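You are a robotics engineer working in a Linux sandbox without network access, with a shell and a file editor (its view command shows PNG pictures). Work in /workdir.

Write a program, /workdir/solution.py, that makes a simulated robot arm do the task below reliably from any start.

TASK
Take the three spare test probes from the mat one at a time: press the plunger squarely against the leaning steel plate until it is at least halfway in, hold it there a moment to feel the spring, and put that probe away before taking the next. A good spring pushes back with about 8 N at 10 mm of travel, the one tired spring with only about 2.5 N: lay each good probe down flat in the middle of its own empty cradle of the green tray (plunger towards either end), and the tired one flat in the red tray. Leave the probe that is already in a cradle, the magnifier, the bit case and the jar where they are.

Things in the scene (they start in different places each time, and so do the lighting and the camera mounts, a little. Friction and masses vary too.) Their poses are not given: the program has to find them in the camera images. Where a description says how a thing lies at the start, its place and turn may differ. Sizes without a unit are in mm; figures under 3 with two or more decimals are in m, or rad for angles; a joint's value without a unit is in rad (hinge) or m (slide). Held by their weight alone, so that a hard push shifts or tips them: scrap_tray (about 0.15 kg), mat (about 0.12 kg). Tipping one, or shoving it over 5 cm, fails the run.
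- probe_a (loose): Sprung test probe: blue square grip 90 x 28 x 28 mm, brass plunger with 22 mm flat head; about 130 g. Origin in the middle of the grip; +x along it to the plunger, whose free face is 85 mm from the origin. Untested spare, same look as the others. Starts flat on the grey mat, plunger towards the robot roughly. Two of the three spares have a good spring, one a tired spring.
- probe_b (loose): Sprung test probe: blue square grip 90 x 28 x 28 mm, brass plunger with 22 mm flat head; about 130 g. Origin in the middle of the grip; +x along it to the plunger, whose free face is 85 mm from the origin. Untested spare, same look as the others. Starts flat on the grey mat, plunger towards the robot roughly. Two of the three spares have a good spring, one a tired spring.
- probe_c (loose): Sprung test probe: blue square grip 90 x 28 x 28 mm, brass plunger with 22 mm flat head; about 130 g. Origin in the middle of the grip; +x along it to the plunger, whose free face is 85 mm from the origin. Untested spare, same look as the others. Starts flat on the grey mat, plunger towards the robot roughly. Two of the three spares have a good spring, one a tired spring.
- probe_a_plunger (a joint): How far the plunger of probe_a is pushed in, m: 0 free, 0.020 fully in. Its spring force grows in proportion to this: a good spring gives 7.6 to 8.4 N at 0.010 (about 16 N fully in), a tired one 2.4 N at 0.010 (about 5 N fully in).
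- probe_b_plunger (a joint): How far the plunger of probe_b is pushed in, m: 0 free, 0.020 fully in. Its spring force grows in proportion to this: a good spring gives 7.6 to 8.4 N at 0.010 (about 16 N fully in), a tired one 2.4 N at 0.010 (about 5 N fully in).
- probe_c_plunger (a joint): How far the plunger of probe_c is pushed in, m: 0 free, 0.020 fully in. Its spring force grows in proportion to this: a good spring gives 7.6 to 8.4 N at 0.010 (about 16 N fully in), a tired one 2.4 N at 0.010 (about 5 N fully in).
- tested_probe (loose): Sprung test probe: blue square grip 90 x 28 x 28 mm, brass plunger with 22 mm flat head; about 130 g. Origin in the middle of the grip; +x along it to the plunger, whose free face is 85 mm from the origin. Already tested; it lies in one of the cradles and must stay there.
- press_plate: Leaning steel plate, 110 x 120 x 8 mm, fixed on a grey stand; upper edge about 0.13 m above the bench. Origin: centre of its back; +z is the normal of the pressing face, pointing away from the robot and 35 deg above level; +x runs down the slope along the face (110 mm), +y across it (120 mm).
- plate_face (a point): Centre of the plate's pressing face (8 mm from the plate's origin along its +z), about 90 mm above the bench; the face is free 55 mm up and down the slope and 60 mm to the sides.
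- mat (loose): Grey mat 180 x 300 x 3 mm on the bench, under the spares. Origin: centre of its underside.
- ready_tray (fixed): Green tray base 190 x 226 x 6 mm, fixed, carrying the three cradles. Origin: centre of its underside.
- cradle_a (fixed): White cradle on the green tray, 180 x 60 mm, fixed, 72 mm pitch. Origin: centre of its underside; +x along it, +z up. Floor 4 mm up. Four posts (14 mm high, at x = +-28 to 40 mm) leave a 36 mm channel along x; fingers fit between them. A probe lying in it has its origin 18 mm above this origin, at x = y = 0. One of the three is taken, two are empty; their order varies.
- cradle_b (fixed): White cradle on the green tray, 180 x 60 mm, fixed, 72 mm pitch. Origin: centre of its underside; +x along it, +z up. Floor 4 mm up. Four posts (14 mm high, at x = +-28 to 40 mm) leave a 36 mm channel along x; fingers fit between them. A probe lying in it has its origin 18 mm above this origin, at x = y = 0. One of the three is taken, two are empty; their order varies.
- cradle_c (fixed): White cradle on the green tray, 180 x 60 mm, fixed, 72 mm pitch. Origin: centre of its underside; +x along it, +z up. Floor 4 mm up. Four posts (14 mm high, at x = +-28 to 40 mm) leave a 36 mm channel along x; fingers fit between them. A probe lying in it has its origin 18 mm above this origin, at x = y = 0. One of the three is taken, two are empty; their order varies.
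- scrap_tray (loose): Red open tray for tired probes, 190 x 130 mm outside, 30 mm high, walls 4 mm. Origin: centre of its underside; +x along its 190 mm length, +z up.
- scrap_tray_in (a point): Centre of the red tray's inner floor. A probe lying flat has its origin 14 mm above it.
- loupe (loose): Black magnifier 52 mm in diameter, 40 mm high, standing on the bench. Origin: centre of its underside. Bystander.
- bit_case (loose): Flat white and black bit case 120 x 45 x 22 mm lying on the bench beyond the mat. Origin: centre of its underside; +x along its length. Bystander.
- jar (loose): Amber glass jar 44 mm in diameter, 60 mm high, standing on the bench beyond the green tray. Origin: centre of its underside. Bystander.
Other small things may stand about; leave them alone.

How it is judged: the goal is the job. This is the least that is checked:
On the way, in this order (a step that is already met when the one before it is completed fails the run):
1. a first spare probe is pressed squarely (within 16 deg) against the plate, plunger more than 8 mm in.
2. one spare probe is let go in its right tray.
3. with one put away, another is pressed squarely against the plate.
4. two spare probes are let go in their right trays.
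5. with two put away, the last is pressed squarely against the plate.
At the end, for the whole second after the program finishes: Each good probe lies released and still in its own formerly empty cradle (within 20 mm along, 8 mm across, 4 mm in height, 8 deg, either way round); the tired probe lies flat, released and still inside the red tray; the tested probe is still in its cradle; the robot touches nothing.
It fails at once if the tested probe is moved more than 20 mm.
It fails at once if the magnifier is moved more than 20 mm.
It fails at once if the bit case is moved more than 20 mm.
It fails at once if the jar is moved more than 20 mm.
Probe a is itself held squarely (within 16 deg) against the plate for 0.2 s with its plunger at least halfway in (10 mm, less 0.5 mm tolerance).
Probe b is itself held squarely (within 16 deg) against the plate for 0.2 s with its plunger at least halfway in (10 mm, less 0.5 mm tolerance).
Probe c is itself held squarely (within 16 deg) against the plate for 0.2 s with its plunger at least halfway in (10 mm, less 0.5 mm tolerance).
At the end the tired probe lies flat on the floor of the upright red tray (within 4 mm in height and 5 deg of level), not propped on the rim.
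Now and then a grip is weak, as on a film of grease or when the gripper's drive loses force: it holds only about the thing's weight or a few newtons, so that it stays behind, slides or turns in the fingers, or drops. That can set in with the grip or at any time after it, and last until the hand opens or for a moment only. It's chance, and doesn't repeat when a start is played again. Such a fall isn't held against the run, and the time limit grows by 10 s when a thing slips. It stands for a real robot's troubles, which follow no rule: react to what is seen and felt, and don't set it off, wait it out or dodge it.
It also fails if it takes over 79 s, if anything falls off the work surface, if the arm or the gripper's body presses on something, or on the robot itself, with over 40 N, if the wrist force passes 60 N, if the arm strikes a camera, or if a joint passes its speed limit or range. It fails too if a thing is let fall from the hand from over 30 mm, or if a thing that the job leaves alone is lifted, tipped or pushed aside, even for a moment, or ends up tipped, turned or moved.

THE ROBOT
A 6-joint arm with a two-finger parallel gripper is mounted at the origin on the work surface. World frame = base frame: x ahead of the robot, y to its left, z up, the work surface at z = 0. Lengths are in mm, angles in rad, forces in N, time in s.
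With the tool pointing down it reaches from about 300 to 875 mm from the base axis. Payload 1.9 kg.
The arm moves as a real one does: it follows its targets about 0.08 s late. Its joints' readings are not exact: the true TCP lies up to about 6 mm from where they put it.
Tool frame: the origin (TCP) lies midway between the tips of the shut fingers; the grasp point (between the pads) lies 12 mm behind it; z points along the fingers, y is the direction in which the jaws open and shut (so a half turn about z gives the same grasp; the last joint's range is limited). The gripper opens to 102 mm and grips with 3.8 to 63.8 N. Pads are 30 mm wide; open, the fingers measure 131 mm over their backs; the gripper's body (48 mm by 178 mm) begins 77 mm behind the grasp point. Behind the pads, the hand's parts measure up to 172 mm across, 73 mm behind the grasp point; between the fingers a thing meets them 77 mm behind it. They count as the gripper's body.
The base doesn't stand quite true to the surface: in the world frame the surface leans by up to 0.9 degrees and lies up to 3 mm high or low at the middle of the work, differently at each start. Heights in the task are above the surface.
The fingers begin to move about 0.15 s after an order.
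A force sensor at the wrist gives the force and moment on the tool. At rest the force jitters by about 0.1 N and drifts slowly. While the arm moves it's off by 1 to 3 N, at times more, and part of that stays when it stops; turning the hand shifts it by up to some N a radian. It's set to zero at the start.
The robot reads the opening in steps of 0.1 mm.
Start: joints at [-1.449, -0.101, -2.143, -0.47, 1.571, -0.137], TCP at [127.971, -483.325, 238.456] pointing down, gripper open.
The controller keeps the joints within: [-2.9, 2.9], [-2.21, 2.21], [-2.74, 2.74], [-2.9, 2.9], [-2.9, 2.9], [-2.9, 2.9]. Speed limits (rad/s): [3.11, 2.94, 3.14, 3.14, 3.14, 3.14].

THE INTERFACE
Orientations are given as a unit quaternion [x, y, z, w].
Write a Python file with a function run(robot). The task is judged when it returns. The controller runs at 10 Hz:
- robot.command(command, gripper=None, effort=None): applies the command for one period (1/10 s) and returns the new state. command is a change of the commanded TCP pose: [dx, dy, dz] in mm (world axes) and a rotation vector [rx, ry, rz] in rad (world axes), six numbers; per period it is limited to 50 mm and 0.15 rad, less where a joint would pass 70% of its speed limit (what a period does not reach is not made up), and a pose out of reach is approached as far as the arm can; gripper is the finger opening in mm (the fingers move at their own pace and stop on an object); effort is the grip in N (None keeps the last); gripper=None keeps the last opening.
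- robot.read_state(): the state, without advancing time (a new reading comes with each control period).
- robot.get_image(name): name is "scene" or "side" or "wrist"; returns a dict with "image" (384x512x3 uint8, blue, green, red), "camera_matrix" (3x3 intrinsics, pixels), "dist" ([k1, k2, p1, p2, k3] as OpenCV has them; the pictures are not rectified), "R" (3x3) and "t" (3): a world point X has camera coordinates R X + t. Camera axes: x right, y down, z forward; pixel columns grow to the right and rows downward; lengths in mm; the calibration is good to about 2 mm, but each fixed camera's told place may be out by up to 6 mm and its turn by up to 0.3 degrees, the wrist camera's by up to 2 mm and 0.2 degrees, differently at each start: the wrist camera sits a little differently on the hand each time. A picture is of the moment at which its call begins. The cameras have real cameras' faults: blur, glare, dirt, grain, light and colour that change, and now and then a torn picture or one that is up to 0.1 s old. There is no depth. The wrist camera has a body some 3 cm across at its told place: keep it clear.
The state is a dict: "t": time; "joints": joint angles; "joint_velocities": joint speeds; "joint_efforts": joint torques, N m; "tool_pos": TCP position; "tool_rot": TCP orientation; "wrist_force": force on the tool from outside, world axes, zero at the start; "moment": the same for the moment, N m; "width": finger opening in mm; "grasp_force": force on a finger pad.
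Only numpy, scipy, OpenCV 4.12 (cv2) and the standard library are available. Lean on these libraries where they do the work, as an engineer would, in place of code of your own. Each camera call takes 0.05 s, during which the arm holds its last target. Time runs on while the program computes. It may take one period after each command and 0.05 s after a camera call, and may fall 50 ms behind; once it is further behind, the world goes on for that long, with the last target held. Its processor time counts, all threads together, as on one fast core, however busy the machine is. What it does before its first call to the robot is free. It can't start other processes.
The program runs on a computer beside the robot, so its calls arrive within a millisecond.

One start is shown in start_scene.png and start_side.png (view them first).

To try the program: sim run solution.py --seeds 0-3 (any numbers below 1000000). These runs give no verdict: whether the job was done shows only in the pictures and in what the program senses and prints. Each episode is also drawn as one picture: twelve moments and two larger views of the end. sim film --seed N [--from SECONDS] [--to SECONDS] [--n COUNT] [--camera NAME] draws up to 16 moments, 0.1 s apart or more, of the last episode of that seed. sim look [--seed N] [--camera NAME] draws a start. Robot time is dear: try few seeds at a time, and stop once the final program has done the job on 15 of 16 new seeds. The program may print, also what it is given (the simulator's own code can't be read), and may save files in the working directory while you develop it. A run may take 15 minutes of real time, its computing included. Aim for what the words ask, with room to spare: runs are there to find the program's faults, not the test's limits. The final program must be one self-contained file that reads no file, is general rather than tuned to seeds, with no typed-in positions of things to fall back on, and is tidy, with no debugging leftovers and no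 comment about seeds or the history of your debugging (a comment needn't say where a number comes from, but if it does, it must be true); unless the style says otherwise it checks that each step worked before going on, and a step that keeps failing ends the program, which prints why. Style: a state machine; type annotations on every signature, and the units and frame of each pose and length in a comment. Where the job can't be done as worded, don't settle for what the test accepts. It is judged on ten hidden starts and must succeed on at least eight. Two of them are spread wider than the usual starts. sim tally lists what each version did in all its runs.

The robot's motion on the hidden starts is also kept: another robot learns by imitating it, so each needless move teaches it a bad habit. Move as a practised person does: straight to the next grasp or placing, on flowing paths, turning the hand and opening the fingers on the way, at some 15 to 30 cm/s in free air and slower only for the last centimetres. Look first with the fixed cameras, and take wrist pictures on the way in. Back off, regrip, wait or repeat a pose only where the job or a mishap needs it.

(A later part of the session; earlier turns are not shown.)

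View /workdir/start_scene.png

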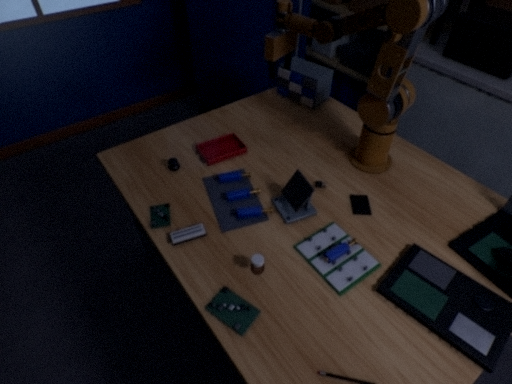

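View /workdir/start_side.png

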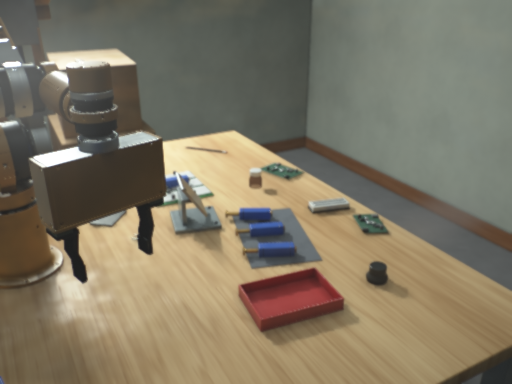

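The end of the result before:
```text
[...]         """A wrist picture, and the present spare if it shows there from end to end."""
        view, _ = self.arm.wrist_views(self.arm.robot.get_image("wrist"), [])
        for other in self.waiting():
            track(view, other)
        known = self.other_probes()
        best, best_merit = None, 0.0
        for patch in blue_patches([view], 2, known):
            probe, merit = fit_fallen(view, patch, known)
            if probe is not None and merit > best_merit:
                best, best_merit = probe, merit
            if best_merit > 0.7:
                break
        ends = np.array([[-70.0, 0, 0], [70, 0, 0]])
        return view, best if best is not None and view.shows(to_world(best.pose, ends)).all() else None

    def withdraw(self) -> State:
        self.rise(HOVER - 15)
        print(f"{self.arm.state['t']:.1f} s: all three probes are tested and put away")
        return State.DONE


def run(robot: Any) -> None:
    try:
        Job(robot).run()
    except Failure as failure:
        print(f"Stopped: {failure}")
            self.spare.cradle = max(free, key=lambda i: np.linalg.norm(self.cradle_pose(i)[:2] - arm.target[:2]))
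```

```bash
cd /workdir; export OMP_NUM_THREADS=1
PYTHONPATH=dev python3 - <<'E'
from ed import Ed
e=Ed()
e.rep("(0, 14, -14, 26, -26)","(0, 10, -10, 20, -20)")
e.rep("return flat and x < 12 and","return flat and x < 15 and")
e.rep("""            self.spare.cradle = max(free, key=lambda i: np.linalg.norm(self.cradle_pose(i)[:2] - arm.target[:2]))
""","""            # The farther cradle first, so that the next probe need not pass over this one.
            self.spare.cradle = max(free, key=lambda i: np.linalg.norm((self.cradle_pose(i) - arm.target)[:2]))
""")
e.rep("""        tray, leeway = (self.ready, 6.0) if self.spare.good else (self.scrap, 10.0)
        self.lay(self.destination, [tray], leeway)
""","""        def spot() -> Pose:
            # After an off-centre grasp the probe gives way a little, so the fingers miss the posts.
            offset = to_local(self.grip, np.zeros(3))[0]
            return compose(self.destination(), make_pose((np.clip(offset, -9, 9) - offset, 0, 0)))

        tray, leeway = (self.ready, 6.0) if self.spare.good else (self.scrap, 10.0)
        self.lay(spot, [tray], leeway)
""")
e.rep("""            while close_looks and to_go < close_looks[0]:
                due = bool(close_looks.pop(0))
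""","""            while close_looks and to_go < close_looks[0]:
                close_looks, due = close_looks[1:], True
""")
e.save()
E
cat > dev/dry.py <<'E'
"""Plan every move on the surveyed layouts, without the simulator; report reach and clearances."""
import sys,pickle,glob,itertools; sys.path.insert(0,'.')
import solution as S, numpy as np
class R:
    def __init__(s,d): s.d=d;s.i=0
    def read_state(s): return s.d['state']
    def get_image(s,n): s.i+=1;return s.d[n][s.i%3]
def wrist(p):
    Z=S.axes(p)[:,2];f=p[:3]+228*Z;q1=np.arctan2(f[1],f[0])-np.arcsin(68.3/np.hypot(*f[:2]));u=np.array([np.cos(q1),np.sin(q1),0]);n=np.cross(S.UP,u)
    x=np.cross(n,Z);x/=np.linalg.norm(x);w=f-211.22*x;return np.hypot(w@u,w[2]-287.03),w
for k in range(40):
    j=S.Job(R(pickle.load(open(f'data/g{k}.pkl','rb'))));j.survey();D=[];C=[];O=[];G=[]
    class Done(Exception): pass
    def follow(path,es,goal=None,things=()):
        parts=[*S.hand_boxes(50),S.WRIST_CAMERA]
        C.append((round(S.clearance(path[::2],parts+(j.carried() if tag not in('press',) and tag[:3]!='put' else []),j.plate.solids()[:1])),tag))
        if j.grip is not None: C.append((round(S.clearance(path[24:-24],j.carried(),j.plate.solids()[:1])),tag+'-probe'))
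        D.extend((round(wrist(p)[0]),tag) for p in path);j.arm.target=path[-1]
        if tag=='pick': G.append((round(j.arm.opening),round(S.to_local(j.spare.thing.pose,path[-1][:3])[0])));raise Done
        return True
    j.follow=follow;free=[i for i in range(3) if i!=j.taken]
    for n in range(3):
        j.choose();tag='pick'
        try: j.pick()
        except Done: pass
        h=j.arm.target;j.grip=S.make_pose(S.to_local(h,j.spare.thing.pose[:3]),0,-h[4]);j.leave=88*S.UP
        nn=S.axes(S.make_pose((0,0,0),j.plate.pose[3],S.PLATE_TILT))[:,0];tag='press';j.travel(lambda:j.facing_plate(17),30*nn,25,[],8)
        j.arm.target=j.facing_plate(-15);D.append((round(wrist(j.arm.target)[0]),'in'));j.leave=70*nn
        j.spare.good=n!=k%3;tag='put%d'%j.spare.good
        if j.spare.good: j.spare.cradle=free.pop()
        j.travel(lambda:S.hand_for(j.destination(),j.grip),82*S.UP,20,[]);j.spare.put_away=True;j.spare.thing.pose=j.destination();j.grip=None;j.leave=88*S.UP
    print(k,'plate r %.0f'%np.hypot(*j.plate.pose[:2]),'wrist',min(D),max(D),'gap',sorted(C)[:2],G)
E
python3 dev/dry.py
```

```text
0 plate r 420 wrist (192, 'in') (542, 'pick') gap [(25, 'put0-probe'), (36, 'put1-probe')] [(50, 0), (50, 0), (50, 0)]
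1 plate r 427 wrist (199, 'in') (529, 'pick') gap [(3, 'put0-probe'), (41, 'press-probe')] [(50, 0), (50, 0), (50, 0)]
2 plate r 413 wrist (185, 'in') (513, 'press') gap [(29, 'put1-probe'), (31, 'put1-probe')] [(50, 0), (50, 0), (50, 0)]
3 plate r 427 wrist (198, 'in') (542, 'press') gap [(30, 'put0-probe'), (39, 'put1-probe')] [(50, 0), (50, 0), (50, 0)]
4 plate r 441 wrist (214, 'in') (562, 'press') gap [(34, 'put0-probe'), (34, 'put1-probe')] [(50, 0), (50, 0), (50, 0)]
5 plate r 407 wrist (178, 'in') (474, 'pick') gap [(33, 'put0-probe'), (39, 'press-probe')] [(50, 0), (50, 0), (50, 0)]
6 plate r 433 wrist (205, 'in') (508, 'press') gap [(26, 'put1-probe'), (29, 'put1-probe')] [(50, 0), (50, 0), (50, 0)]
7 plate r 413 wrist (186, 'in') (509, 'put1') gap [(28, 'put0-probe'), (39, 'press-probe')] [(50, 0), (50, 0), (50, 0)]
8 plate r 432 wrist (205, 'in') (571, 'press') gap [(27, 'put0-probe'), (41, 'put1-probe')] [(50, 0), (50, 0), (50, 0)]
9 plate r 454 wrist (227, 'in') (511, 'put1') gap [(11, 'put0-probe'), (39, 'press-probe')] [(50, 0), (50, 0), (50, 0)]
10 plate r 430 wrist (202, 'in') (564, 'put1') gap [(39, 'press-probe'), (40, 'put1-probe')] [(50, 0), (50, 0), (50, 0)]
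11 plate r 461 wrist (235, 'in') (544, 'press') gap [(1, 'pick'), (1, 'put1')] [(50, 0), (50, 0), (50, 0)]
12 plate r 502 wrist (275, 'in') (547, 'press') gap [(-2, 'put1-probe'), (4, 'put1-probe')] [(50, 0), (50, 0), (50, 0)]
13 plate r 520 wrist (293, 'in') (472, 'pick') gap [(-2, 'put0-probe'), (5, 'put1-probe')] [(50, 0), (50, 0), (50, 0)]
14 plate r 434 wrist (207, 'in') (534, 'put1') gap [(32, 'put0-probe'), (40, 'press-probe')] [(50, 0), (50, 0), (50, 0)]
15 plate r 408 wrist (181, 'in') (492, 'pick') gap [(36, 'put0-probe'), (40, 'press-probe')] [(50, 0), (50, 0), (50, 0)]
16 plate r 433 wrist (206, 'in') (505, 'pick') gap [(28, 'put0-probe'), (37, 'press-probe')] [(50, 0), (50, 0), (50, 0)]
17 plate r 486 wrist (258, 'in') (565, 'press') gap [(-1, 'put1-probe'), (9, 'put1-probe')] [(50, 0), (50, 0), (50, 0)]
18 plate r 462 wrist (235, 'in') (510, 'pick') gap [(17, 'put0-probe'), (30, 'put1-probe')] [(50, 0), (50, 0), (50, 0)]
19 plate r 437 wrist (208, 'in') (530, 'put1') gap [(5, 'put0-probe'), (37, 'press-probe')] [(50, 0), (50, 0), (50, 0)]
20 plate r 466 wrist (239, 'in') (554, 'put0') gap [(14, 'put1-probe'), (21, 'put1-probe')] [(50, 0), (50, 0), (50, 0)]
21 plate r 425 wrist (197, 'in') (540, 'press') gap [(25, 'put0-probe'), (39, 'put1-probe')] [(50, 0), (50, 0), (50, 0)]
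22 plate r 418 wrist (189, 'in') (520, 'put1') gap [(-1, 'put0-probe'), (30, 'put0')] [(50, 0), (50, 0), (50, 0)]
23 plate r 416 wrist (186, 'in') (551, 'press') gap [(16, 'put0-probe'), (40, 'put1-probe')] [(50, 0), (50, 0), (50, 0)]
24 plate r 418 wrist (191, 'in') (496, 'put1') gap [(29, 'put1-probe'), (30, 'put0-probe')] [(50, 0), (50, 0), (50, 0)]
25 plate r 449 wrist (221, 'in') (531, 'press') gap [(14, 'put0-probe'), (14, 'put1-probe')] [(50, 0), (50, 0), (50, 0)]
26 plate r 405 wrist (176, 'in') (481, 'put1') gap [(36, 'put0-probe'), (38, 'put1-probe')] [(50, 0), (50, 0), (50, 0)]
27 plate r 427 wrist (198, 'in') (532, 'press') gap [(16, 'put1-probe'), (26, 'put1-probe')] [(50, 0), (50, 0), (50, 0)]
28 plate r 472 wrist (244, 'in') (508, 'put0') gap [(15, 'press-probe'), (15, 'put0-probe')] [(50, 0), (50, 0), (50, 0)]
29 plate r 477 wrist (250, 'in') (547, 'press') gap [(8, 'put0-probe'), (14, 'put1-probe')] [(50, 0), (50, 0), (50, 0)]
30 plate r 439 wrist (212, 'in') (537, 'press') gap [(30, 'put1-probe'), (34, 'put1-probe')] [(50, 0), (50, 0), (50, 0)]
31 plate r 491 wrist (263, 'in') (548, 'press') gap [(10, 'put1-probe'), (13, 'put1-probe')] [(50, 0), (50, 0), (50, 0)]
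32 plate r 432 wrist (203, 'in') (498, 'press') gap [(7, 'put0-probe'), (37, 'put1-probe')] [(50, 0), (50, 0), (50, 0)]
33 plate r 453 wrist (225, 'in') (545, 'press') gap [(16, 'put0-probe'), (33, 'put1-probe')] [(50, 0), (50, 0), (50, 0)]
34 plate r 434 wrist (206, 'in') (519, 'press') gap [(8, 'put1-probe'), (10, 'put1-probe')] [(50, 0), (50, 0), (50, 0)]
35 plate r 415 wrist (187, 'in') (491, 'put1') gap [(27, 'put0-probe'), (30, 'put1-probe')] [(50, 0), (50, 0), (50, 0)]
36 plate r 440 wrist (213, 'in') (546, 'put1') gap [(16, 'put0-probe'), (26, 'press-probe')] [(50, 0), (50, 0), (50, 0)]
37 plate r 443 wrist (214, 'in') (521, 'press') gap [(6, 'put0-probe'), (41, 'press-probe')] [(50, 0), (50, 0), (50, 0)]
38 plate r 409 wrist (180, 'in') (490, 'put1') gap [(10, 'put0-probe'), (32, 'press-probe')] [(50, 0), (50, 0), (50, 0)]
39 plate r 403 wrist (172, 'in') (485, 'press') gap [(4, 'put0-probe'), (42, 'press-probe')] [(50, 0), (50, 0), (50, 0)]
```

```bash
cd /workdir; export OMP_NUM_THREADS=1
PYTHONPATH=dev python3 - <<'E'
from ed import Ed
e=Ed()
e.between("def within_yaw_range(","def line(",'''def within_yaw_range(hand: Pose) -> Pose:
    """The hand pose with its yaw unwound and limited to what the last joint can do."""
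    x, y, _ = to_world(hand, FLANGE[None])[0]
    heading = np.arctan2(y, x) - np.arcsin(ARM_OFFSET / np.hypot(x, y))
    yaw = heading + np.clip(wrap(hand[3] - heading), -YAW_RANGE, YAW_RANGE)
    return make_pose(hand[:3], yaw, hand[4])


''')
e.rep("YAW_RANGE = 2.7         # rad, hand yaw either way from the arm's own heading\n","""YAW_RANGE = 2.85        # rad, hand yaw either way from the first joint's heading
FLANGE = 228.0 * UP     # mm, hand frame: where the last two joints' axes meet
ARM_OFFSET = 68.3       # mm, of that point to the left of the first joint's heading
""")
e.between("def arch(","def timed(",'''def arch(start: Pose, leave: Array, goal: Pose, enter: Array, straight: float, detour: Array) -> Array:
    """Path that leaves start along one vector, swings over and reaches goal down another (mm, world).

    The last `straight` mm run along `enter`; the middle of the swing bulges towards `detour`.
    """
    out, back = moved(start, leave + detour / 4), moved(goal, enter + detour[2] / 2 * UP)
    first = moved(start, leave * min(0.5, STRAIGHT / (np.linalg.norm(leave) + 1e-6)))
    last = moved(goal, enter * straight / np.linalg.norm(enter))
    middle = [moved((out + back) / 2, detour * [0.75, 0.75, 0.4])] if detour.any() else []
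    corners = np.array([first, out, *middle, back, last])
    swing = BSpline([0, 0, *np.linspace(0, 1, len(corners) - 1), 1, 1], corners, 2)
    return np.vstack([line(start, first), swing(np.linspace(0, 1, 72)), line(last, goal)])


''')
e.between("        margin = min(22.0","        self.leave = np.zeros(3)\n        return self.follow(max","""        margin = min(PLATE_MARGIN, clearance(np.array([start, end]), parts, plate) - 3)
        options = []
        for out, up in ((0, 0), (45, 0), (0, 45), (90, 0), (50, 70), (140, 0), (110, 110), (0, 190),
                        (160, 190)):
            detour = out * axes(self.plate.pose)[:, 0] + up * UP
            path = arch(start, leave, end, enter, straight, detour)
            options.append((clearance(path[12:-12:2], parts, plate), path))
            if options[-1][0] >= margin:
                break
""")
e.rep("STRAIGHT = 32.0 ","PLATE_MARGIN = 24.0     # mm to keep from the plate in passing\nSTRAIGHT = 32.0 ")
e.between("    def destination(","    def at_destination(",'''    def destination(self, aside: float = 0.0, turn: float = 0.0) -> Pose:
        """Where the present spare belongs, moved aside (mm) and turned (rad) in its tray."""
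        if self.spare.good:
            return compose(self.cradle_pose(self.spare.cradle), make_pose((0, aside, 0), turn))
        middle = compose(self.scrap.pose, make_pose((0, aside, SCRAP_FLOOR + HALF_GRIP), turn))
        return compose(middle, make_pose((18, 0, 0)))       # centred plunger and all

''')
e.between("        def spot() -> Pose:","        tray, leeway =",'''        def spot(aside: float, turn: float) -> Pose:
            # After an off-centre grasp the probe gives way a little, so the fingers miss the posts.
            offset = to_local(self.grip, np.zeros(3))[0]
            probe = compose(self.destination(aside, turn), make_pose((np.clip(offset, -9, 9) - offset, 0, 0)))
            return make_pose(probe[:3], within_yaw_range(hand_for(probe, self.grip))[3])

        # The usual way round and in the middle, unless the plate is too near the hand.
        options = []
        for turn, aside in itertools.product((0.0, np.pi), (0.0,) if self.spare.good else (0.0, 18.0, -18.0)):
            probe = spot(aside, turn)
            if abs(wrap(probe[3] - self.destination(aside, turn)[3])) < 0.04:
                descent = np.array([moved(hand_for(probe, self.grip), z * UP) for z in range(0, 60, 15)])
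                gap = clearance(descent, [*hand_boxes(RELEASE_OPENING), WRIST_CAMERA], self.plate.solids())
                options.append((gap - 4 * (turn > 0), aside, turn))
                if gap > 9:
                    break
        _, aside, turn = max(options)
''')
e.rep("self.lay(spot, [tray], leeway)","self.lay(lambda: spot(aside, turn), [tray], leeway)")
e.save()
s=open('dev/dry.py').read()
s=s.replace("j.travel(lambda:S.hand_for(j.destination(),j.grip),82*S.UP,20,[]);","j.slipped=False;j.lay=lay\n        try: j.put_away()\n        except Done: pass\n        ")
s=s.replace("    j.follow=follow","    def lay(spot,th,lw):\n        j.travel(lambda:S.moved(S.hand_for(spot(),j.grip),lw*S.UP),82*S.UP,20,[]);O.append(round(float(spot()[3]),2));raise Done\n    j.follow=follow")
s=s.replace("sorted(C)[:2],G)","sorted(C)[:2],O,L)").replace("G=[]","G=[];L=[]").replace("j.arm.target=path[-1]","j.arm.target=path[-1];L.append(int(path[:,2].max()))")
open('dev/dry.py','w').write(s)
E
python3 dev/dry.py
```

```text
0 plate r 420 wrist (192, 'in') (542, 'put1') gap [(27, 'put0-probe'), (35, 'put1-probe')] [-0.08, 0.03, 0.03] [250, 161, 162, 117, 161, 163, 119, 161, 163]
1 plate r 427 wrist (199, 'in') (529, 'pick') gap [(5, 'put0-probe'), (39, 'press-probe')] [0.07, 0.0, 0.07] [249, 159, 160, 115, 159, 160, 113, 159, 160]
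2 plate r 413 wrist (185, 'in') (513, 'press') gap [(30, 'put1-probe'), (32, 'put1-probe')] [-0.05, -0.05, -0.04] [249, 160, 161, 118, 161, 161, 117, 160, 161]
3 plate r 427 wrist (198, 'in') (542, 'press') gap [(31, 'put0-probe'), (36, 'put1-probe')] [0.11, -0.05, -0.05] [249, 161, 162, 116, 162, 163, 118, 162, 163]
4 plate r 441 wrist (214, 'in') (562, 'press') gap [(34, 'put0-probe'), (34, 'put1-probe')] [0.0, -0.08, 0.0] [250, 162, 163, 118, 162, 163, 117, 162, 163]
5 plate r 407 wrist (178, 'in') (474, 'pick') gap [(34, 'put0-probe'), (37, 'press-probe')] [0.12, 0.12, 0.08] [250, 161, 162, 116, 161, 162, 115, 161, 162]
6 plate r 433 wrist (205, 'in') (508, 'press') gap [(27, 'put1-probe'), (30, 'put1-probe')] [-0.11, -0.14, -0.14] [250, 161, 162, 116, 161, 162, 118, 161, 162]
7 plate r 413 wrist (186, 'in') (510, 'pick') gap [(28, 'put0-probe'), (37, 'press-probe')] [-0.15, 0.07, -0.15] [250, 159, 160, 115, 159, 160, 114, 159, 160]
8 plate r 432 wrist (205, 'in') (571, 'press') gap [(27, 'put0-probe'), (38, 'put1-probe')] [0.08, 0.08, 0.12] [249, 162, 163, 118, 162, 163, 118, 162, 163]
9 plate r 454 wrist (227, 'in') (512, 'pick') gap [(12, 'put0-probe'), (37, 'press-probe')] [-0.05, 0.12, 0.12] [250, 160, 161, 114, 160, 161, 117, 160, 161]
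10 plate r 430 wrist (202, 'in') (565, 'put1') gap [(37, 'press-probe'), (38, 'put0-probe')] [0.01, 0.02, 0.01] [249, 161, 162, 118, 161, 162, 116, 161, 162]
11 plate r 461 wrist (202, 'pick') (544, 'press') gap [(3, 'put1-probe'), (8, 'pick')] [0.03, 3.17, -0.04] [250, 161, 165, 117, 161, 183, 246, 161, 162]
12 plate r 502 wrist (275, 'in') (547, 'press') gap [(5, 'put1-probe'), (16, 'put1-probe')] [-0.08, 0.09, 0.09] [249, 159, 160, 114, 159, 160, 116, 159, 164]
13 plate r 520 wrist (293, 'in') (477, 'pick') gap [(7, 'put1-probe'), (14, 'put0-probe')] [-0.09, 0.15, -0.09] [249, 162, 163, 120, 164, 166, 116, 164, 163]
14 plate r 434 wrist (207, 'in') (535, 'put1') gap [(33, 'put0-probe'), (37, 'put1-probe')] [0.11, 0.11, -0.03] [249, 160, 161, 118, 160, 161, 118, 160, 161]
15 plate r 408 wrist (181, 'in') (492, 'put1') gap [(35, 'put0-probe'), (38, 'press-probe')] [-0.04, 0.08, 0.08] [250, 159, 160, 113, 159, 160, 116, 159, 160]
16 plate r 433 wrist (206, 'in') (506, 'pick') gap [(29, 'put0-probe'), (36, 'press-probe')] [0.14, -0.04, 0.14] [250, 161, 162, 117, 161, 161, 115, 161, 162]
17 plate r 486 wrist (258, 'in') (565, 'press') gap [(9, 'put1-probe'), (19, 'put1-probe')] [-0.12, -0.12, 0.1] [249, 160, 161, 117, 160, 165, 117, 160, 161]
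18 plate r 462 wrist (235, 'in') (510, 'pick') gap [(18, 'put0-probe'), (31, 'put1-probe')] [-0.05, -0.04, -0.04] [250, 162, 163, 118, 162, 163, 118, 162, 163]
19 plate r 437 wrist (208, 'in') (531, 'pick') gap [(14, 'put0-probe'), (34, 'press-probe')] [0.07, -0.03, 0.07] [250, 161, 162, 115, 161, 165, 114, 161, 162]
20 plate r 466 wrist (239, 'in') (555, 'put0') gap [(15, 'put1-probe'), (21, 'put1-probe')] [-0.04, -0.04, -0.11] [249, 163, 164, 123, 164, 164, 122, 164, 164]
21 plate r 425 wrist (197, 'in') (540, 'press') gap [(27, 'put0-probe'), (36, 'put1-probe')] [-0.02, 0.11, 0.11] [249, 161, 162, 117, 161, 162, 118, 161, 162]
22 plate r 418 wrist (189, 'in') (521, 'pick') gap [(20, 'put0-probe'), (38, 'press-probe')] [-0.08, 0.12, -0.08] [249, 159, 160, 117, 159, 164, 115, 159, 160]
23 plate r 416 wrist (186, 'in') (551, 'press') gap [(17, 'put0-probe'), (38, 'put1-probe')] [0.12, 0.12, 0.01] [250, 162, 163, 119, 162, 163, 120, 162, 163]
24 plate r 418 wrist (191, 'in') (497, 'pick') gap [(30, 'put1-probe'), (31, 'put0-probe')] [-0.06, -0.1, -0.1] [249, 159, 160, 115, 159, 160, 116, 159, 160]
25 plate r 449 wrist (221, 'in') (531, 'press') gap [(15, 'put0-probe'), (16, 'put1-probe')] [-0.04, -0.07, -0.04] [249, 161, 162, 117, 161, 161, 116, 161, 162]
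26 plate r 405 wrist (176, 'in') (482, 'put1') gap [(34, 'put0-probe'), (36, 'put1-probe')] [-0.08, -0.08, 0.03] [249, 161, 162, 118, 161, 162, 118, 161, 162]
27 plate r 427 wrist (198, 'in') (532, 'press') gap [(18, 'put1-probe'), (27, 'put1-probe')] [0.01, -0.09, -0.09] [249, 161, 162, 112, 161, 162, 118, 161, 162]
28 plate r 472 wrist (244, 'in') (509, 'put0') gap [(15, 'press-probe'), (16, 'put0-probe')] [-0.15, -0.02, -0.15] [249, 162, 163, 119, 162, 163, 117, 162, 163]
29 plate r 477 wrist (250, 'in') (547, 'press') gap [(9, 'put0-probe'), (15, 'put1-probe')] [-0.13, -0.13, 0.05] [250, 161, 162, 119, 161, 162, 118, 161, 162]
30 plate r 439 wrist (212, 'in') (537, 'press') gap [(32, 'put1-probe'), (34, 'put1-probe')] [-0.15, 0.04, 0.04] [250, 161, 162, 116, 161, 162, 118, 162, 162]
31 plate r 491 wrist (263, 'in') (548, 'press') gap [(11, 'put1-probe'), (14, 'put1-probe')] [0.07, 0.08, 0.07] [249, 162, 163, 120, 162, 163, 118, 162, 163]
32 plate r 432 wrist (203, 'in') (498, 'press') gap [(9, 'put0-probe'), (35, 'put1-probe')] [0.12, 0.12, 0.11] [249, 161, 162, 113, 160, 162, 114, 161, 162]
33 plate r 453 wrist (225, 'in') (545, 'press') gap [(18, 'put0-probe'), (34, 'put1-probe')] [-0.1, -0.01, -0.01] [250, 161, 162, 116, 161, 162, 118, 161, 162]
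34 plate r 434 wrist (206, 'in') (519, 'press') gap [(-1, 'put1-probe'), (8, 'put1-probe')] [-0.07, -0.1, -0.07] [249, 159, 161, 116, 159, 160, 114, 159, 161]
35 plate r 415 wrist (187, 'in') (492, 'pick') gap [(28, 'put0-probe'), (31, 'put1-probe')] [-0.15, -0.15, -0.14] [250, 160, 162, 118, 161, 162, 120, 161, 162]
36 plate r 440 wrist (213, 'in') (547, 'put1') gap [(16, 'put0-probe'), (32, 'press-probe')] [-0.09, -0.06, -0.06] [250, 162, 163, 114, 162, 163, 117, 164, 163]
37 plate r 443 wrist (214, 'in') (521, 'press') gap [(7, 'put0-probe'), (38, 'press-probe')] [-0.11, 0.01, -0.11] [249, 161, 162, 118, 161, 161, 116, 161, 162]
38 plate r 409 wrist (180, 'in') (491, 'pick') gap [(11, 'put0-probe'), (32, 'press-probe')] [-0.07, -0.07, 0.08] [250, 160, 161, 117, 160, 161, 118, 160, 161]
39 plate r 403 wrist (172, 'in') (485, 'press') gap [(6, 'put0-probe'), (39, 'press-probe')] [0.03, 0.06, 0.06] [249, 161, 162, 118, 161, 162, 118, 161, 162]
```

```bash
cd /workdir; export OMP_NUM_THREADS=1
PYTHONPATH=dev python3 - <<'E'
from ed import Ed
e=Ed()
e.between("def clearance(","class Arm",'''def clearance(poses: Array, parts: Sequence[Box], obstacles: Sequence[Box]) -> Array:
    """For each hand pose, the least gap (mm) between the parts (hand frame) and the obstacles."""
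    lattice = np.array(list(itertools.product((-1, 0, 1), (-1, -0.5, 0, 0.5, 1), (-1, 0, 1))))
    points = to_world(poses, np.vstack([to_world(part.pose, lattice * part.half) for part in parts]))
    return np.min([obstacle.distance(points).min(-1) for obstacle in obstacles], axis=0)


''')
e.between("        margin = min(PLATE_MARGIN","        self.leave = np.zeros(3)\n        return self.follow(max","""        ends = np.array([start, end])
        shortfall = np.maximum(PLATE_MARGIN - clearance(ends, parts, plate), 0)
        options = []
        for out, up in ((0, 0), (45, 0), (0, 45), (90, 0), (50, 70), (140, 0), (110, 110), (0, 190),
                        (160, 190)):
            detour = out * axes(self.plate.pose)[:, 0] + up * UP
            path = arch(start, leave, end, enter, straight, detour)
            poses = path[12:-12:2]
            # Near an end that is itself close to the plate, the margin cannot be had in full.
            nearness = np.maximum(1 - np.linalg.norm(poses[:, None, :3] - ends[:, :3], axis=-1) / 130, 0)
            gap = (clearance(poses, parts, plate) + nearness @ shortfall).min()
            options.append((gap - 0.02 * (out + up), path))
            if gap >= PLATE_MARGIN:
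                break
""")
e.rep("[*hand_boxes(opening), WRIST_CAMERA], obstacles)","[*hand_boxes(opening), WRIST_CAMERA], obstacles).min()")
e.rep("""        obstacles = [solid for solid in self.obstacles() if solid.distance(probe.pose[:3]) < 150]
""","""        obstacles = sorted(self.obstacles(), key=lambda solid: solid.distance(probe.pose[:3]))[:10]
""")
e.rep("""                gap = clearance(descent, [*hand_boxes(RELEASE_OPENING), WRIST_CAMERA], self.plate.solids())
""","""                parts = [*hand_boxes(RELEASE_OPENING), WRIST_CAMERA]
                gap = clearance(descent, parts, self.plate.solids()).min()
""")
e.rep("self.plate.solids()[:1]) > 4","self.plate.solids()[:1]).min() > 4")
e.rep("""        return (self.plate.solids() + [wall.placed(self.scrap.pose) for wall in walls]
                + [post.placed(self.ready.pose) for post in posts]
                + [solid.placed(pose) for pose in self.other_probes() for solid in PROBE_SOLIDS])""",
"""        low = ([wall.placed(self.scrap.pose) for wall in walls]
               + [post.placed(self.ready.pose) for post in posts]
               + [solid.placed(pose) for pose in self.other_probes() for solid in PROBE_SOLIDS])
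        return self.plate.solids() + [s for s in low if s.distance(self.spare.thing.pose[:3]) < 80]""")
e.rep("""        obstacles = sorted(self.obstacles(), key=lambda solid: solid.distance(probe.pose[:3]))[:10]
        options = []
""","""        obstacles, options = self.obstacles(), []
""")
e.save()
s=open('dev/dry.py').read()
s=s.replace("j.plate.solids()[:1]))","j.plate.solids()[:1]).min())")
open('dev/dry.py','w').write(s)
E
python3 dev/dry.py | cut -c1-200
```

```text
0 plate r 420 wrist (192, 'in') (542, 'put1') gap [(27, 'put0-probe'), (35, 'put1-probe')] [-0.08, 0.03, 0.03] [250, 161, 162, 117, 161, 163, 119, 161, 163]
1 plate r 427 wrist (199, 'in') (529, 'pick') gap [(25, 'put0-probe'), (39, 'press-probe')] [0.07, 0.0, 0.07] [249, 159, 160, 115, 159, 164, 113, 159, 160]
2 plate r 413 wrist (185, 'in') (513, 'press') gap [(30, 'put1-probe'), (32, 'put1-probe')] [-0.05, -0.05, -0.04] [249, 160, 161, 118, 161, 161, 117, 160, 161]
3 plate r 427 wrist (198, 'in') (542, 'press') gap [(31, 'put0-probe'), (36, 'put1-probe')] [0.11, -0.05, -0.05] [249, 161, 162, 116, 162, 163, 118, 162, 163]
4 plate r 441 wrist (214, 'in') (562, 'press') gap [(34, 'put0-probe'), (34, 'put1-probe')] [0.0, -0.08, 0.0] [250, 162, 163, 118, 162, 163, 117, 162, 163]
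5 plate r 407 wrist (178, 'in') (474, 'pick') gap [(34, 'put0-probe'), (37, 'press-probe')] [0.12, 0.12, 0.08] [250, 161, 162, 116, 161, 162, 115, 161, 162]
6 plate r 433 wrist (205, 'in') (508, 'press') gap [(27, 'put1-probe'), (30, 'put1-probe')] [-0.11, -0.14, -0.14] [250, 161, 162, 116, 161, 162, 118, 161, 162]
7 plate r 413 wrist (186, 'in') (510, 'pick') gap [(28, 'put0-probe'), (37, 'press-probe')] [-0.15, 0.07, -0.15] [250, 159, 160, 115, 159, 160, 114, 159, 160]
8 plate r 432 wrist (205, 'in') (571, 'press') gap [(27, 'put0-probe'), (38, 'put1-probe')] [0.08, 0.08, 0.12] [249, 162, 163, 118, 162, 163, 118, 162, 163]
9 plate r 454 wrist (227, 'in') (512, 'pick') gap [(35, 'put0-probe'), (37, 'press-probe')] [-0.05, 0.12, 0.12] [250, 160, 165, 114, 160, 161, 117, 160, 161]
10 plate r 430 wrist (202, 'in') (565, 'put1') gap [(37, 'press-probe'), (38, 'put0-probe')] [0.01, 0.02, 0.01] [249, 161, 162, 118, 161, 162, 116, 161, 162]
11 plate r 461 wrist (201, 'put1') (544, 'press') gap [(8, 'pick'), (8, 'put1')] [0.03, 3.17, -0.04] [250, 161, 165, 117, 161, 273, 246, 161, 162]
12 plate r 502 wrist (275, 'in') (547, 'press') gap [(22, 'put1-probe'), (24, 'put1')] [-0.08, 0.09, 0.09] [249, 159, 160, 114, 159, 164, 116, 159, 195]
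13 plate r 520 wrist (293, 'in') (477, 'pick') gap [(25, 'press-probe'), (25, 'put1')] [-0.09, 0.15, -0.09] [249, 164, 163, 120, 164, 166, 116, 164, 166]
14 plate r 434 wrist (207, 'in') (535, 'put1') gap [(33, 'put0-probe'), (37, 'put1-probe')] [0.11, 0.11, -0.03] [249, 160, 161, 118, 160, 161, 118, 160, 161]
15 plate r 408 wrist (181, 'in') (492, 'put1') gap [(35, 'put0-probe'), (38, 'press-probe')] [-0.04, 0.08, 0.08] [250, 159, 160, 113, 159, 160, 116, 159, 160]
16 plate r 433 wrist (206, 'in') (506, 'pick') gap [(29, 'put0-probe'), (36, 'press-probe')] [0.14, -0.04, 0.14] [250, 161, 162, 117, 161, 161, 115, 161, 162]
17 plate r 486 wrist (258, 'in') (565, 'press') gap [(19, 'put1-probe'), (31, 'put0-probe')] [-0.12, -0.12, 0.1] [249, 160, 165, 117, 160, 165, 117, 160, 161]
18 plate r 462 wrist (235, 'in') (510, 'pick') gap [(18, 'put0-probe'), (31, 'put1-probe')] [-0.05, -0.04, -0.04] [250, 162, 163, 118, 162, 163, 118, 162, 163]
19 plate r 437 wrist (208, 'in') (531, 'pick') gap [(33, 'put0-probe'), (34, 'press-probe')] [0.07, -0.03, 0.07] [250, 161, 162, 115, 161, 165, 114, 161, 162]
20 plate r 466 wrist (239, 'in') (555, 'put0') gap [(21, 'put1-probe'), (38, 'press-probe')] [-0.04, -0.04, -0.11] [249, 163, 164, 123, 164, 168, 122, 164, 164]
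21 plate r 425 wrist (197, 'in') (540, 'press') gap [(27, 'put0-probe'), (36, 'put1-probe')] [-0.02, 0.11, 0.11] [249, 161, 162, 117, 161, 162, 118, 161, 162]
22 plate r 418 wrist (189, 'in') (521, 'pick') gap [(20, 'put0-probe'), (38, 'press-probe')] [-0.08, 0.12, -0.08] [249, 159, 160, 117, 159, 164, 115, 159, 160]
23 plate r 416 wrist (186, 'in') (551, 'press') gap [(17, 'put0-probe'), (38, 'put1-probe')] [0.12, 0.12, 0.01] [250, 162, 163, 119, 162, 163, 120, 162, 163]
24 plate r 418 wrist (191, 'in') (497, 'pick') gap [(30, 'put1-probe'), (31, 'put0-probe')] [-0.06, -0.1, -0.1] [249, 159, 160, 115, 159, 160, 116, 159, 160]
25 plate r 449 wrist (221, 'in') (531, 'press') gap [(21, 'put1-probe'), (38, 'press-probe')] [-0.04, -0.07, -0.04] [249, 161, 162, 117, 161, 165, 116, 161, 165]
26 plate r 405 wrist (176, 'in') (482, 'put1') gap [(34, 'put0-probe'), (36, 'put1-probe')] [-0.08, -0.08, 0.03] [249, 161, 162, 118, 161, 162, 118, 161, 162]
27 plate r 427 wrist (198, 'in') (532, 'press') gap [(18, 'put1-probe'), (27, 'put1-probe')] [0.01, -0.09, -0.09] [249, 161, 162, 112, 161, 162, 118, 161, 162]
28 plate r 472 wrist (244, 'in') (509, 'put0') gap [(16, 'put0-probe'), (22, 'put1-probe')] [-0.15, -0.02, -0.15] [249, 162, 163, 119, 164, 163, 117, 162, 163]
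29 plate r 477 wrist (250, 'in') (547, 'press') gap [(25, 'put1-probe'), (31, 'put0-probe')] [-0.13, -0.13, 0.05] [250, 161, 162, 119, 161, 166, 118, 161, 166]
30 plate r 439 wrist (212, 'in') (537, 'press') gap [(32, 'put1-probe'), (34, 'put1-probe')] [-0.15, 0.04, 0.04] [250, 161, 162, 116, 161, 162, 118, 162, 162]
31 plate r 491 wrist (263, 'in') (548, 'press') gap [(33, 'put1-probe'), (35, 'put1-probe')] [0.07, 0.08, 0.07] [249, 162, 167, 120, 162, 163, 118, 162, 167]
32 plate r 432 wrist (203, 'in') (498, 'press') gap [(31, 'put0-probe'), (35, 'put1-probe')] [0.12, 0.12, 0.11] [249, 161, 162, 113, 160, 162, 114, 161, 165]
33 plate r 453 wrist (225, 'in') (545, 'press') gap [(18, 'put0-probe'), (34, 'put1-probe')] [-0.1, -0.01, -0.01] [250, 161, 162, 116, 161, 162, 118, 161, 162]
34 plate r 434 wrist (206, 'in') (519, 'press') gap [(20, 'put1-probe'), (31, 'put1-probe')] [-0.07, -0.1, -0.07] [249, 159, 164, 116, 159, 164, 114, 159, 164]
35 plate r 415 wrist (187, 'in') (492, 'pick') gap [(28, 'put0-probe'), (31, 'put1-probe')] [-0.15, -0.15, -0.14] [250, 160, 162, 118, 161, 162, 120, 161, 162]
36 plate r 440 wrist (213, 'in') (547, 'put1') gap [(16, 'put0-probe'), (32, 'press-probe')] [-0.09, -0.06, -0.06] [250, 162, 163, 114, 162, 163, 117, 164, 163]
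37 plate r 443 wrist (214, 'in') (521, 'press') gap [(28, 'put0-probe'), (38, 'press-probe')] [-0.11, 0.01, -0.11] [249, 161, 162, 118, 161, 165, 116, 161, 162]
38 plate r 409 wrist (180, 'in') (491, 'pick') gap [(32, 'press-probe'), (32, 'put0-probe')] [-0.07, -0.07, 0.08] [250, 160, 161, 117, 160, 161, 118, 160, 164]
39 plate r 403 wrist (172, 'in') (485, 'press') gap [(27, 'put0-probe'), (39, 'press-probe')] [0.03, 0.06, 0.06] [249, 161, 166, 118, 161, 162, 118, 161, 162]
```

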